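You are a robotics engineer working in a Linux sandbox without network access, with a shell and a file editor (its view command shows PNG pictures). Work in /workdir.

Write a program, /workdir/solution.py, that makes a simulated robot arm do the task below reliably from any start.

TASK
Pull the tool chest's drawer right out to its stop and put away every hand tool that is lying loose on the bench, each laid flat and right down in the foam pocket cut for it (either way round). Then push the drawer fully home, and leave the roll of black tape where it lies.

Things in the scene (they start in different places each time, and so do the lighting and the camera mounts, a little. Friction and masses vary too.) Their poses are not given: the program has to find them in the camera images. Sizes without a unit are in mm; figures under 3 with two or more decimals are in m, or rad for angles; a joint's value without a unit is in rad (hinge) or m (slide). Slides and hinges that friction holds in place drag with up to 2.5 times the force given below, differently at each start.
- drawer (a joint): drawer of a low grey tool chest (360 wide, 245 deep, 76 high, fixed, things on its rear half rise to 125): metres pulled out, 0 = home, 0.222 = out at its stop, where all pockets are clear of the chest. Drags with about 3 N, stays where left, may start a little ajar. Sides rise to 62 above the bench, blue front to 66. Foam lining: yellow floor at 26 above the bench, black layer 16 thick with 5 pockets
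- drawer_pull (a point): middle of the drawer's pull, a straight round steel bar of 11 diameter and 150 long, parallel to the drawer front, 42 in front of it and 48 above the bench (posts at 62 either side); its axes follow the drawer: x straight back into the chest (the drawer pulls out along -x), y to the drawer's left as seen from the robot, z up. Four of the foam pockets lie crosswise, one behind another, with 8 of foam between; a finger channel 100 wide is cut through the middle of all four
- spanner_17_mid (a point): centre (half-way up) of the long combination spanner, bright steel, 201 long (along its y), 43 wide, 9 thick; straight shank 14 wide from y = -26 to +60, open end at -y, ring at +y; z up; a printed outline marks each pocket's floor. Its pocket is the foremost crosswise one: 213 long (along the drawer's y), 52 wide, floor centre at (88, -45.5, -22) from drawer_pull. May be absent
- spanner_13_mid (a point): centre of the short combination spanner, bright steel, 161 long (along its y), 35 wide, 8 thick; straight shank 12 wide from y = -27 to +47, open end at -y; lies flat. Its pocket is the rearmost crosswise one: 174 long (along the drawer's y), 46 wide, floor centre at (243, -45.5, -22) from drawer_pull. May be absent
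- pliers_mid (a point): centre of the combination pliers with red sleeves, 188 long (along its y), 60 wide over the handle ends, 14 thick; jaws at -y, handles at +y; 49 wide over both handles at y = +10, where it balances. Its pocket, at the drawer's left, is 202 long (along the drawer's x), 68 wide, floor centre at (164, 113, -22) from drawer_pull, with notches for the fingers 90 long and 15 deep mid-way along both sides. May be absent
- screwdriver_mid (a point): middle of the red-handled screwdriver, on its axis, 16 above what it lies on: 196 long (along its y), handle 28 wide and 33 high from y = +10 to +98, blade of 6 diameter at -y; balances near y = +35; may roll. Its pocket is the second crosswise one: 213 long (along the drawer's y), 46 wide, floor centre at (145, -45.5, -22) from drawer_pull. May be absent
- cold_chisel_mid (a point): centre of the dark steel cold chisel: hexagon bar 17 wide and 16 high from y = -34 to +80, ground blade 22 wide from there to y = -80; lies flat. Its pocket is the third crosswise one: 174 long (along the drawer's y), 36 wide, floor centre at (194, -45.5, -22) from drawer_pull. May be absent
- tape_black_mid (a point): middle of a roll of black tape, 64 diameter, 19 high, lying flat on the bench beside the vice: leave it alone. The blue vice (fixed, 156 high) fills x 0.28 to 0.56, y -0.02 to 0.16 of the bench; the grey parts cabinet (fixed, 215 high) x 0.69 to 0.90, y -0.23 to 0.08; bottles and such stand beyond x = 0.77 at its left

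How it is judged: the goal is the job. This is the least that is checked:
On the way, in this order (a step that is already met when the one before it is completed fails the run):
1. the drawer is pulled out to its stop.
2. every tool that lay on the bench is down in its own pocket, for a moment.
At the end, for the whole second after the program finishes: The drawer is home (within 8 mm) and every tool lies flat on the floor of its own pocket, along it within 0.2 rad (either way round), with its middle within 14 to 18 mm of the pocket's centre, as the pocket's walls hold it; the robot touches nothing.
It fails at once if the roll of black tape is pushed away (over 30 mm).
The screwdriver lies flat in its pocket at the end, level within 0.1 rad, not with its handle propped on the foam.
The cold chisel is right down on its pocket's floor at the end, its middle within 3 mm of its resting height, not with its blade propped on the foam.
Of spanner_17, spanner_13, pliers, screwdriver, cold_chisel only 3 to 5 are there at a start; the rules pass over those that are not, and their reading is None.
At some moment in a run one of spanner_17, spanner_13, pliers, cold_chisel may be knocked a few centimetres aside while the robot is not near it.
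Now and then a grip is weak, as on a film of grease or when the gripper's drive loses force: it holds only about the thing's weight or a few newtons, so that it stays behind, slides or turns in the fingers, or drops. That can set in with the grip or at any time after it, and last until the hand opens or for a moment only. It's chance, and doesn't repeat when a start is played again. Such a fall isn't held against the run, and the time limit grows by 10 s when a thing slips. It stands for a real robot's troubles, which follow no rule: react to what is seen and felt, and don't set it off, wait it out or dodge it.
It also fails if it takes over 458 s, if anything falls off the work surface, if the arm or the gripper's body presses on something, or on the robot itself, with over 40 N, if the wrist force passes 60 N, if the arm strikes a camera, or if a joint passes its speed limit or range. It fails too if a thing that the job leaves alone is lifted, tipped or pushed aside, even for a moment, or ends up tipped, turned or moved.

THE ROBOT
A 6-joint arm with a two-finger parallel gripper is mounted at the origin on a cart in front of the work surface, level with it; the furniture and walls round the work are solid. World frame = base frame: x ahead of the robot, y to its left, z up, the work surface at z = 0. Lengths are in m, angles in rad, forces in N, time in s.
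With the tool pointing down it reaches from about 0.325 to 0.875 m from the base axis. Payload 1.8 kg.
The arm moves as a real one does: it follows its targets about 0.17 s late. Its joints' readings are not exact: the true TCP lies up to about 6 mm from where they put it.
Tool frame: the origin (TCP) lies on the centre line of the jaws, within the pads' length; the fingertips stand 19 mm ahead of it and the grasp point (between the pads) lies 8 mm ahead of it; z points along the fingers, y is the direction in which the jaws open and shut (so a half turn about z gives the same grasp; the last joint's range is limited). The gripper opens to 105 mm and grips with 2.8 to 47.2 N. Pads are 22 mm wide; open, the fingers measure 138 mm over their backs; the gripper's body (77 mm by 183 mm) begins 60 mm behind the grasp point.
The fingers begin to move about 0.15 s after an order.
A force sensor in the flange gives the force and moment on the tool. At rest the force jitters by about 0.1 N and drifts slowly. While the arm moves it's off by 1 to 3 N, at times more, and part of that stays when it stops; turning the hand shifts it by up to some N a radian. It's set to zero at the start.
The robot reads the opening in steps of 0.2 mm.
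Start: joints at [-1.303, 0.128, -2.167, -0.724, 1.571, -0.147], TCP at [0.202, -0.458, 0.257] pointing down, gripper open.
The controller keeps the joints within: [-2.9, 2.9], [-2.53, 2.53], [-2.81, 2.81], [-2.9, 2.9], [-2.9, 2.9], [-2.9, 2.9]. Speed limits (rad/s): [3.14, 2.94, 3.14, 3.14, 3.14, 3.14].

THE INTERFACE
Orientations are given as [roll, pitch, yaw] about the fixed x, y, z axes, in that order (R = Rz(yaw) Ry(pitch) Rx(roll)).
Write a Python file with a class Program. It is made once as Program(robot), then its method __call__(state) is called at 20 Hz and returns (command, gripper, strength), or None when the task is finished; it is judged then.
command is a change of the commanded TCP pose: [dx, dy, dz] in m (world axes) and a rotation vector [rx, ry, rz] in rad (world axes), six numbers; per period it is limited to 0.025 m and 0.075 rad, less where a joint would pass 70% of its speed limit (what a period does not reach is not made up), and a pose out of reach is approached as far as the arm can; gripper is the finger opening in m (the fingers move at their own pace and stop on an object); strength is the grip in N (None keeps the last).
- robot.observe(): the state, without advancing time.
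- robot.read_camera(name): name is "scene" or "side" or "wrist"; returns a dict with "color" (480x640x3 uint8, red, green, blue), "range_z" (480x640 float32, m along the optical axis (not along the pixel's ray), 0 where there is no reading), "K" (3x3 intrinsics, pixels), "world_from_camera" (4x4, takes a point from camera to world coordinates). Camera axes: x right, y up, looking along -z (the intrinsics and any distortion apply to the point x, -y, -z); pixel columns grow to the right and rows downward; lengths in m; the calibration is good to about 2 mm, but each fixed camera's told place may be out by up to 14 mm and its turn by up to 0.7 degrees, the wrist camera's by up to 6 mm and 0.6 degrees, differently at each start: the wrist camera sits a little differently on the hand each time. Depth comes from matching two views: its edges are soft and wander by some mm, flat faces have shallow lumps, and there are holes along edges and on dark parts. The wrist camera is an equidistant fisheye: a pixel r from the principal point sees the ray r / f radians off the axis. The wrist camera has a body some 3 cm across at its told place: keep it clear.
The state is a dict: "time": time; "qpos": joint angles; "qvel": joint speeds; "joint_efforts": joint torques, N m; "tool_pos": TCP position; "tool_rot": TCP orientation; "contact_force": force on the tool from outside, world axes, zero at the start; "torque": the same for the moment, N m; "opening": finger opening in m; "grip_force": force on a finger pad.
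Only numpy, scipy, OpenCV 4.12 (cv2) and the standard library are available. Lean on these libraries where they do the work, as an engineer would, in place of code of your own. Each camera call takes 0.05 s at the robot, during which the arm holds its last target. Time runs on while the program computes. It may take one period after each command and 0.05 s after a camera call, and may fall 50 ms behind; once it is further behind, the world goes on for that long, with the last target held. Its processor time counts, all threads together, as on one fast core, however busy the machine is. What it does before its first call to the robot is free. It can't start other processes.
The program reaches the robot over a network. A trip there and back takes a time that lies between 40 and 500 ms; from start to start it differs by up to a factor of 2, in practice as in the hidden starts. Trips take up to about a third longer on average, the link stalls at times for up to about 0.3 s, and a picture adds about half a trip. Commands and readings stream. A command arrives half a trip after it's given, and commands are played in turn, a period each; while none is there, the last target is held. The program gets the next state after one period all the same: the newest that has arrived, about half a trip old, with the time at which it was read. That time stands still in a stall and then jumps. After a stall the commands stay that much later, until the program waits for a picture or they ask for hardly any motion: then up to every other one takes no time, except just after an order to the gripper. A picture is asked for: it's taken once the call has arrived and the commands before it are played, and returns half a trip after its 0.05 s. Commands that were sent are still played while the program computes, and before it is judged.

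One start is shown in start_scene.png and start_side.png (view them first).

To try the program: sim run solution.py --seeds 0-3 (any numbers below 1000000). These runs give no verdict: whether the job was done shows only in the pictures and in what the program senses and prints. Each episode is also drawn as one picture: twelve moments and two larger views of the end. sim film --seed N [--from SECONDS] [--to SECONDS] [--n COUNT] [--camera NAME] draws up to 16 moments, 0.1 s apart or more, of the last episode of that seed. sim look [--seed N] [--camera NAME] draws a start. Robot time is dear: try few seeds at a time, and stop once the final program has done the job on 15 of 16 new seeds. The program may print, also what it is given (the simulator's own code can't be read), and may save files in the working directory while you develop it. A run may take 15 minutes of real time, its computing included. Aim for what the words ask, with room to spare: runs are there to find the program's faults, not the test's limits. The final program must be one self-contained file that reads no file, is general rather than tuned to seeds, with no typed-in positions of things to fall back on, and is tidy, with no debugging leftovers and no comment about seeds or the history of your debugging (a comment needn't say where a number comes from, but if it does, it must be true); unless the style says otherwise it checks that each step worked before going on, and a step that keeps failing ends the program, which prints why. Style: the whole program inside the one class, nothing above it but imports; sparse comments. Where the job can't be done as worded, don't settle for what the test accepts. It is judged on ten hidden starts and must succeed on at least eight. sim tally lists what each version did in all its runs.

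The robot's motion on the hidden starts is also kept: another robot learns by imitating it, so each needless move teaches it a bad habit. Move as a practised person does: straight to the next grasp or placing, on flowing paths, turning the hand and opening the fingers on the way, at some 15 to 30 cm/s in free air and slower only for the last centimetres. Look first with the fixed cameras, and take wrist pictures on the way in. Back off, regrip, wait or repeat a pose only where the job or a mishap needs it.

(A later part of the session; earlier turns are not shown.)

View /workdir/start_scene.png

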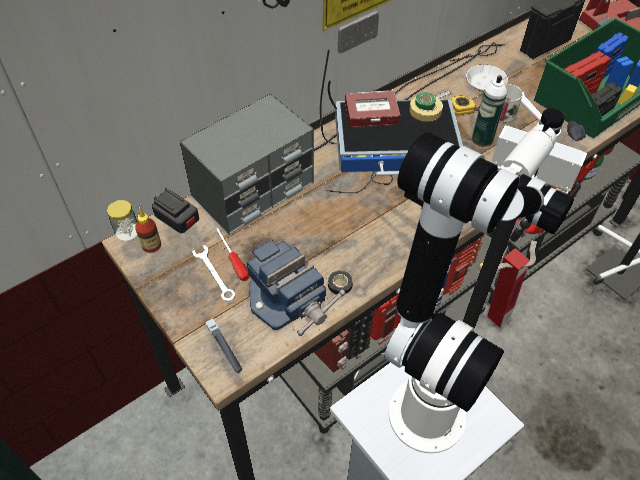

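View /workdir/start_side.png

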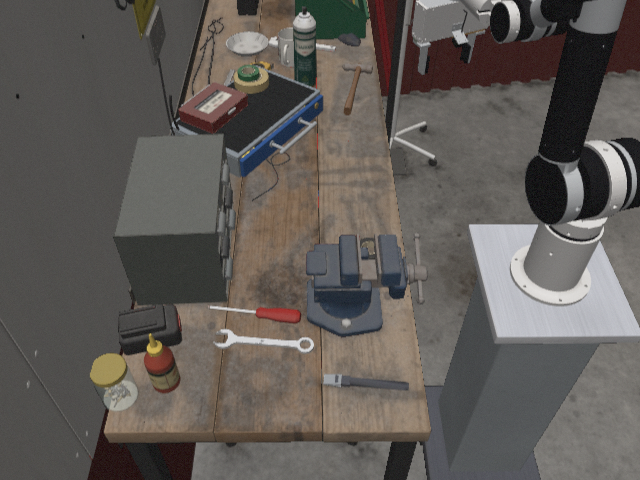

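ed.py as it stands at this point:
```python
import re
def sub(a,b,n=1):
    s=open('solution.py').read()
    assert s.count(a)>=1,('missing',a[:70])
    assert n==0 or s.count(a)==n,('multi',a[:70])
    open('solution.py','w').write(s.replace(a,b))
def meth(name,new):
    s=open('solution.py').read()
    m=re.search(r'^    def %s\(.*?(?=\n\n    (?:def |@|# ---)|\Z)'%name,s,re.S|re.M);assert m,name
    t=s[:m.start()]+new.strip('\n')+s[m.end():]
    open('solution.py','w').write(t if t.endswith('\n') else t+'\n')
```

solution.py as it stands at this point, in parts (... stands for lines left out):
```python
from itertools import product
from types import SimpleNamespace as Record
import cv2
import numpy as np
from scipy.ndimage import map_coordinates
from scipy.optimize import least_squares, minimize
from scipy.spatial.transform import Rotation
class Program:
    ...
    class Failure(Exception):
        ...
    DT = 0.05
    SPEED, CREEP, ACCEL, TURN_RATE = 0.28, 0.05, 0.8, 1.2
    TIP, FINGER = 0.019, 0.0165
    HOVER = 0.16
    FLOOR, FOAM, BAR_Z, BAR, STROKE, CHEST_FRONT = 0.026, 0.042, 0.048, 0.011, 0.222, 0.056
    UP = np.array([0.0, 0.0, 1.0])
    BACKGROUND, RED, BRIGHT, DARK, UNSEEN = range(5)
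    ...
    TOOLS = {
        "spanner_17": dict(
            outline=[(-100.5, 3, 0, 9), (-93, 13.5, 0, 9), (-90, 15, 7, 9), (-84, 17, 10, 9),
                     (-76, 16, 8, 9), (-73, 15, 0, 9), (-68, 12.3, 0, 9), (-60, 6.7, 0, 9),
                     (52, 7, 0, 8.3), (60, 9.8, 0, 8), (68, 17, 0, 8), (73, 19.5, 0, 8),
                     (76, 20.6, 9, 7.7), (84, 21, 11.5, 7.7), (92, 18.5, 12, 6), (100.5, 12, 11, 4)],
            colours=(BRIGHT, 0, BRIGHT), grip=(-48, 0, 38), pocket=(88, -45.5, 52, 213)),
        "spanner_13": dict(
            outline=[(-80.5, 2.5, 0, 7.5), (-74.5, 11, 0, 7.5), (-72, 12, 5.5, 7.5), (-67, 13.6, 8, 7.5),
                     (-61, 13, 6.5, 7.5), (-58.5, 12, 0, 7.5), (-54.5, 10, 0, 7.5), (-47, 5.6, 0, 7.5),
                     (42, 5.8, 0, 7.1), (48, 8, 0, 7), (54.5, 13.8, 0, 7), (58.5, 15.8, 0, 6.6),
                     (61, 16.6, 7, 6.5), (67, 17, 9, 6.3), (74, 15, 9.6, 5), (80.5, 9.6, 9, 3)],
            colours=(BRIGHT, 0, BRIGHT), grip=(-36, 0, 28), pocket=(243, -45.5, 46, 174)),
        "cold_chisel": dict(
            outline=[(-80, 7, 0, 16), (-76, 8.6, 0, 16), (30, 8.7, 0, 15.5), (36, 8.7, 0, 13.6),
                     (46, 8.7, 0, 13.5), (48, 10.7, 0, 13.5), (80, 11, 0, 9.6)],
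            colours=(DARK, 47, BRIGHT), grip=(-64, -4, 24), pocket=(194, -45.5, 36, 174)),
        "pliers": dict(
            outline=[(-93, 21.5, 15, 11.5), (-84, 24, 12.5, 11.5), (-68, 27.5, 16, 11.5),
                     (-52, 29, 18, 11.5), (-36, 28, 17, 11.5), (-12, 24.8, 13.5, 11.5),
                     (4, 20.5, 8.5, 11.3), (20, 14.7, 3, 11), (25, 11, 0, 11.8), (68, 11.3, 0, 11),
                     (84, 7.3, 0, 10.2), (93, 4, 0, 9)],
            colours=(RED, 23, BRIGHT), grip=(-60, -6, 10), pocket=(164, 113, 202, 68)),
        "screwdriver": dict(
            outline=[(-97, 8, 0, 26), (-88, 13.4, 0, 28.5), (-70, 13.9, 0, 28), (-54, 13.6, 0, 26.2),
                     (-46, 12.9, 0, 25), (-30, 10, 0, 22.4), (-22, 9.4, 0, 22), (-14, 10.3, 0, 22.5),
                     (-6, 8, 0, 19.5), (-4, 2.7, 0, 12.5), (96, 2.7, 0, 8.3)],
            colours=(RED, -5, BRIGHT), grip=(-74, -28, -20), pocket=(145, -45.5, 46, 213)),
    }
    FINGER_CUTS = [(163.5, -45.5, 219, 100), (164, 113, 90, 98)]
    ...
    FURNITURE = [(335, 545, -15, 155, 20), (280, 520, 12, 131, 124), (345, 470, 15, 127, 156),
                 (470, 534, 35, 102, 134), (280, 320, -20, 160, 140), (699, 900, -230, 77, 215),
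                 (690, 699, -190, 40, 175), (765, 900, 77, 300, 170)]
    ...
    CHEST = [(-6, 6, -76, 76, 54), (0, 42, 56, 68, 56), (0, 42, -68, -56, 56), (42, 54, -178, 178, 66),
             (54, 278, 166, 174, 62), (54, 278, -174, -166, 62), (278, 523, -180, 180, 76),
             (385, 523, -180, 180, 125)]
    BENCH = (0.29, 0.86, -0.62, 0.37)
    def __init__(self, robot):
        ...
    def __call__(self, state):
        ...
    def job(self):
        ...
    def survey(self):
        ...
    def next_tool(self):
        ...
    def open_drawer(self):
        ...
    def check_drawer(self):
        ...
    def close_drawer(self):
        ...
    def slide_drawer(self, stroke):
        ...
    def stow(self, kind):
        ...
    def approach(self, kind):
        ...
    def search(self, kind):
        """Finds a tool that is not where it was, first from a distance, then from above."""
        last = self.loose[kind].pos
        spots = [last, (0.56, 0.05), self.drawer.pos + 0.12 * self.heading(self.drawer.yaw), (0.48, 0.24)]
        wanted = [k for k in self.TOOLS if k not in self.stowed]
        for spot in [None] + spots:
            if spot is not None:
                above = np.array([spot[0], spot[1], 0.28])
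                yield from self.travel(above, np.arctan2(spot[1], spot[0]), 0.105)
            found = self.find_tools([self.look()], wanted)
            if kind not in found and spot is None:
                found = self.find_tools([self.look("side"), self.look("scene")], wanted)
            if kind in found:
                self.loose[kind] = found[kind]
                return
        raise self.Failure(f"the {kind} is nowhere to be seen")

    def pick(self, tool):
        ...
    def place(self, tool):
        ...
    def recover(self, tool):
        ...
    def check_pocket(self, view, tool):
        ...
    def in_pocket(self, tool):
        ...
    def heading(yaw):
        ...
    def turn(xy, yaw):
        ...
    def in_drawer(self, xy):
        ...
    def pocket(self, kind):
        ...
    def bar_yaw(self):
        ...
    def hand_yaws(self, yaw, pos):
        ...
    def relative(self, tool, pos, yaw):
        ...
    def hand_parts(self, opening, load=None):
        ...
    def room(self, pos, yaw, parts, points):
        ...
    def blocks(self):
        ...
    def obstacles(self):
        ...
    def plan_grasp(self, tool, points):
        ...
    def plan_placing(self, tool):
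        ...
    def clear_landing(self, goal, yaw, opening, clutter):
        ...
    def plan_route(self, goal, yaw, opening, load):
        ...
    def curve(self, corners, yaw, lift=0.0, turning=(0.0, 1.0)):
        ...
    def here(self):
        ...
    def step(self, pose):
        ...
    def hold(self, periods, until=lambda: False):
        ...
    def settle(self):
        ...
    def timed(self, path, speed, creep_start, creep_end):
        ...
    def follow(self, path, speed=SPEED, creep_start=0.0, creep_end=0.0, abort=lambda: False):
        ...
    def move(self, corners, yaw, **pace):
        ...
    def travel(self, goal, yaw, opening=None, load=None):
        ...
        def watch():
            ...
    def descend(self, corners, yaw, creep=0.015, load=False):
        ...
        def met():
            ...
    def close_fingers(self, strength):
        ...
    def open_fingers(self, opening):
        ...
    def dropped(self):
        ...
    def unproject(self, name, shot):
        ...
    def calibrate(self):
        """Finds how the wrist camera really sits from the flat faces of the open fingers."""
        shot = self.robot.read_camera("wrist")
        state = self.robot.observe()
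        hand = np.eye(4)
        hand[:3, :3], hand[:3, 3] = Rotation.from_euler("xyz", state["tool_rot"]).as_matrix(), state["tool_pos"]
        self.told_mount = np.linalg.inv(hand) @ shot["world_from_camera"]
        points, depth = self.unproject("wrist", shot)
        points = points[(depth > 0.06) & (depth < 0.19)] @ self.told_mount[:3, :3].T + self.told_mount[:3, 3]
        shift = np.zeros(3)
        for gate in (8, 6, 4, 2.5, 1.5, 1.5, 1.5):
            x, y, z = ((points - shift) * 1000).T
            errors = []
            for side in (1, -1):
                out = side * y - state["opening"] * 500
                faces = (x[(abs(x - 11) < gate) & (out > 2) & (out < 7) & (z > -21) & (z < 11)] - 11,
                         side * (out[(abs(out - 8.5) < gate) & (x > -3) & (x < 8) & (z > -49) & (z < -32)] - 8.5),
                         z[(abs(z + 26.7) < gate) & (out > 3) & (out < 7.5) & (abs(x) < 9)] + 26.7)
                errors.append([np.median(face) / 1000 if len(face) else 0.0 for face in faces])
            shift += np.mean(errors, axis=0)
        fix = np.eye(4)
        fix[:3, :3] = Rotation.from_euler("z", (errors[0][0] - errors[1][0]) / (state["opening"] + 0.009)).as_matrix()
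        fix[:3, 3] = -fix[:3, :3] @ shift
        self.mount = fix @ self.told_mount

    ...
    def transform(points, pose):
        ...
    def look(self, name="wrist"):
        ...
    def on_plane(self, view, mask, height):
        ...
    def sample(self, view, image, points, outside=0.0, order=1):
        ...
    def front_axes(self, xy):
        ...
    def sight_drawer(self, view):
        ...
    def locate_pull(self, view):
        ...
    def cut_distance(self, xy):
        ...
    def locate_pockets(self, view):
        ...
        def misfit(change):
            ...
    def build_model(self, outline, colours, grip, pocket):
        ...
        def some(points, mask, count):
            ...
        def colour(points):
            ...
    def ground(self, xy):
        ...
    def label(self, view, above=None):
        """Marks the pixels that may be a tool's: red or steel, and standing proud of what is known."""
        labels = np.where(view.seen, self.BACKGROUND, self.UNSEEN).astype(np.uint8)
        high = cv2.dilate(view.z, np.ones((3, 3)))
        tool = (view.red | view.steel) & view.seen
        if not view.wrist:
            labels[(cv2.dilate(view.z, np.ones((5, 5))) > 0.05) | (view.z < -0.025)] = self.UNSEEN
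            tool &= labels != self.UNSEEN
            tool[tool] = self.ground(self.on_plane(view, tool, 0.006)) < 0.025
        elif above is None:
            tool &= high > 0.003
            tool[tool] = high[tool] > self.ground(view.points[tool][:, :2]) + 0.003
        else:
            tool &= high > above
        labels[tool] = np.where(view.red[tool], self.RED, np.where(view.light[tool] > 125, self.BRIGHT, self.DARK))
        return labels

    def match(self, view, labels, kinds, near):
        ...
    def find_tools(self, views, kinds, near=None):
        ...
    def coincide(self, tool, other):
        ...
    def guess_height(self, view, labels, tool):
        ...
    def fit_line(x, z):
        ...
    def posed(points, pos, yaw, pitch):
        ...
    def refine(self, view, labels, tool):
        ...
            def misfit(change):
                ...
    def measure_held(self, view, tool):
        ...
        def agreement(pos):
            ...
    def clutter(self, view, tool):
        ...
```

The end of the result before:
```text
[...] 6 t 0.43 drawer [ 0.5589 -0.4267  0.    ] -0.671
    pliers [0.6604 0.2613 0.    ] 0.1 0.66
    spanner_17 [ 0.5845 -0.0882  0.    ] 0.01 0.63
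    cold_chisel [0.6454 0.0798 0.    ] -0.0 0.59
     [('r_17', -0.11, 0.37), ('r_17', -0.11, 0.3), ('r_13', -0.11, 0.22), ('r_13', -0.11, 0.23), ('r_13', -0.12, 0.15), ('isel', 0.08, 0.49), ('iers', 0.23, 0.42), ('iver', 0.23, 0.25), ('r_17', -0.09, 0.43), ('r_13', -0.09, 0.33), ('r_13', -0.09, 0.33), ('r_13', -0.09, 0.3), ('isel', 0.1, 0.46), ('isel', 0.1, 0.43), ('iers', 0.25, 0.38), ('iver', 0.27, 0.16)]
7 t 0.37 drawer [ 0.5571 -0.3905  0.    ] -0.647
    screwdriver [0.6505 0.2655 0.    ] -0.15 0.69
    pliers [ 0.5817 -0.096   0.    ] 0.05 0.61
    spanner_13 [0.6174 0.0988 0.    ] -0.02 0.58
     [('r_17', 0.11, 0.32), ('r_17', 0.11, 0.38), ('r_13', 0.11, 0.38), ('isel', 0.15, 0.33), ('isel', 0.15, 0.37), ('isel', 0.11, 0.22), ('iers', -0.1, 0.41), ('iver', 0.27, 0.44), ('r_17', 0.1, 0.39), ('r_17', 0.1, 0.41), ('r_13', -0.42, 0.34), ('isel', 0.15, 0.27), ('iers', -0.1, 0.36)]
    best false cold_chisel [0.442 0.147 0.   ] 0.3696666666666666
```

```bash
cd /workdir; cat > e.py <<'E'
from ed import *
sub('''            tool[tool] = self.ground(self.on_plane(view, tool, 0.006)) < 0.025
''','''            dull = (view.light <= 125) & ~view.red
            tool &= ~dull | (cv2.dilate(view.z, np.ones((11, 11))) < 0.05)
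            tool[tool] = self.ground(self.on_plane(view, tool, 0.006)) < np.where(dull[tool], 0.01, 0.025)
''')
sub('''                self.loose[kind] = found[kind]
                return
        raise self.Failure(f"the {kind} is nowhere to be seen")''','''                self.loose[kind] = found[kind]
                return
        if self.loose.pop(kind).view.wrist or len(self.loose) + len(self.stowed) < 3:
            raise self.Failure(f"the {kind} is nowhere to be seen")
        print(f"What looked like the {kind} from afar is not there.")''')
E
python3 e.py
cat > wrap.txt <<'E'


import os, pickle, time, inspect
Base = Program
class Program(Base):
    def __init__(s, robot):
        outer = s
        s.dir = None; s.n = 0; s.trace = []
        class Tap:
            def observe(t): return robot.observe()
            def read_camera(t, name):
                c = robot.read_camera(name)
                if s.dir is None:
                    s.dir = '/workdir/runs/%d_%d' % (int(time.time()) % 100000, int(c['color'].sum() % 997)); os.makedirs(s.dir, exist_ok=True); print(s.dir)
                s.n += 1
                pickle.dump(dict(name=name, shot=c, state=robot.observe(), drawer=s.drawer, mount=getattr(s, 'mount', None), told=getattr(s, 'told_mount', None), bz=s.bench_z), open('%s/%03d.pkl' % (s.dir, s.n), 'wb'))
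                return c
        super().__init__(Tap())
    def __call__(s, st):
        r = super().__call__(st)
        s.trace.append((st, s.pos.copy(), s.yaw, s.opening, s.strength))
        if r is None or len(s.trace) % 20 == 0:
            with open(s.dir + '/trace.pkl', 'ab') as f: pickle.dump(s.trace, f)
            s.trace = []
        return r
    def P(s, *a): print('%.1f #%d' % (s.state['time'], s.n), *a)
    def T(s, t): return '%s(%.0f %.0f %.1f y%.3f p%.3f s%.2f)' % (t.kind, *(t.pos * 1000), t.yaw, t.pitch, t.score)
    def find_tools(s, *a):
        r = super().find_tools(*a); s.P('found', *[s.T(t) for t in r.values()]); return r
    def locate_pull(s, v):
        o = s.drawer; r = super().locate_pull(v); s.P('pull', (s.drawer.pos[:2] * 1000).round(1), 'd', ((s.drawer.pos - o.pos)[:2] * 1000).round(1), round(s.drawer.yaw, 3), 'ajar %.1f' % (r * 1000)); return r
    def locate_pockets(s, v):
        o = s.drawer; super().locate_pockets(v); s.dd = 'none' if o is s.drawer else '%.1f %.1f %.3f' % (*((s.drawer.pos - o.pos)[:2] * 1000), s.drawer.yaw - o.yaw)
    def slide_drawer(s, d):
        p = s.drawer.pos.copy(); r = yield from super().slide_drawer(d); s.P('slide %.1f moved %.1f open %.1f' % (d * 1000, np.linalg.norm(s.drawer.pos - p) * 1000, s.opening * 1000 - 14), r); return r
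    def plan_grasp(s, t, p):
        s.g = super().plan_grasp(t, p); return s.g
    def pick(s, t):
        r = yield from super().pick(t); g = s.g
        s.P('pick', r, 'st %.0f room %.0f w %.1f op %.1f tip %.1f bz %.1f' % (s.turn(g.pos[:2] - t.pos[:2], -t.yaw)[0] * 1000, g.room * 1000, g.width * 1000, s.state['opening'] * 1000, (g.pos[2] - s.TIP) * 1000, s.bench_z * 1000)); return r
    def measure_held(s, v, t):
        a = t.held; super().measure_held(v, t); b = t.held
        s.P('held', 'UNSEEN' if a is b else 'd along %.1f across %.1f rise %.1f yaw %.3f pitch %.3f' % ((b.along - a.along) * 1000, b.across * 1000, (b.rise - a.rise) * 1000, b.yaw, b.pitch), 'op %.1f' % (s.state['opening'] * 1000), 'drawer', s.dd)
    def clear_landing(s, g, *a):
        r = super().clear_landing(g, *a)
        if r[2] - g[2] > .0015: s.P('landing raised %.1f' % ((r[2] - g[2]) * 1000))
        return r
    def recover(s, t):
        s.P('DROPPED', t.kind, s.lost_at.round(3)); return (yield from super().recover(t))
    def search(s, k):
        s.P('SEARCH', k); return (yield from super().search(k))
    def descend(s, *a, **k):
        r = yield from super().descend(*a, **k)
        if not r: s.P('DESCENT ABORTED')
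        return r
    def check_pocket(s, v, t):
        r = super().check_pocket(v, t); q = s.stowed.get(t.kind) or s.loose[t.kind]; c, y = s.pocket(t.kind)
        s.P('check', t.kind, 'ok' if r else 'BAD', 'al %.1f ac %.1f z %.1f yaw %.3f p %.3f s %.2f' % (*(s.turn(q.pos[:2] - c[:2], -y) * 1000), (q.pos[2] - s.FLOOR) * 1000, np.sin(q.yaw - y), q.pitch, q.score)); return r
E
cat > go.sh <<'E'
cd /workdir; mkdir -p runs; cat solution.py wrap.txt > dbg.py; sim run dbg.py --seeds $1
E
sh go.sh 0-1
```

```text
seed 0: ran (14.64 s, 0.76 s of it while the program computed)
  peaks (forces smoothed over 0.04 s; joint_speed as a share of its limit): {'wrist_N': 33.96, 'joint_speed': 0.39}
  printed:
    /workdir/runs/19852_849
    1.2 #3 found spanner_13(405 264 0.0 y-0.118 p0.000 s0.72) cold_chisel(660 249 0.0 y-0.040 p0.000 s0.66) pliers(576 -102 0.0 y-0.010 p0.000 s0.65) spanner_17(621 86 0.0 y0.105 p0.000 s0.49)
    4.7 #4 pull [ 542.6 -406.4] d [3.3 3.8] -0.706 ajar 20.6
    8.6 #4 slide -201.4 moved 198.7 open 16.7 True
    11.0 #5 found pliers(591 -91 0.4 y0.015 p0.001 s0.80)
    13.1 #5 pick True st -6 room 21 w 50.8 op 47.8 tip 2.9 bz -1.7
    Stopped: there is no free way for the hand
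seed 1: ran (20.58 s, 0.68 s of it while the program computed)
  peaks (forces smoothed over 0.04 s; joint_speed as a share of its limit): {'wrist_N': 33.25, 'joint_speed': 0.39}
  printed:
    /workdir/runs/19852_881
    1.6 #3 found spanner_17(424 271 0.0 y-0.108 p0.000 s0.74) spanner_13(595 -90 0.0 y0.068 p0.000 s0.70) screwdriver(651 104 0.0 y-0.125 p0.000 s0.65) pliers(644 162 0.0 y-0.048 p0.000 s0.57)
    5.1 #4 pull [ 551.1 -395.9] d [ 6.2 19.9] -0.591 ajar 6.1
    9.2 #4 slide -215.9 moved 214.1 open 11.1 True
    11.8 #5 found spanner_13(587 -88 -0.1 y0.072 p0.007 s0.80)
    13.9 #5 pick True st 0 room 19 w 11.5 op 10.5 tip 2.5 bz -3.4
    16.9 #6 held d along -0.6 across 1.2 rise -1.4 yaw -0.023 pitch 0.000 op 10.5 drawer -0.3 0.3 -0.000
    19.0 #7 check spanner_13 ok al -0.8 ac -0.6 z -0.0 yaw 0.016 p 0.005 s 0.68
    Stopped: there is no free way for the hand
seed 0 drawn, picture: /workdir/pics/film_14_0.png
seed 1 drawn, picture: /workdir/pics/film_14_1.png
2 run
```

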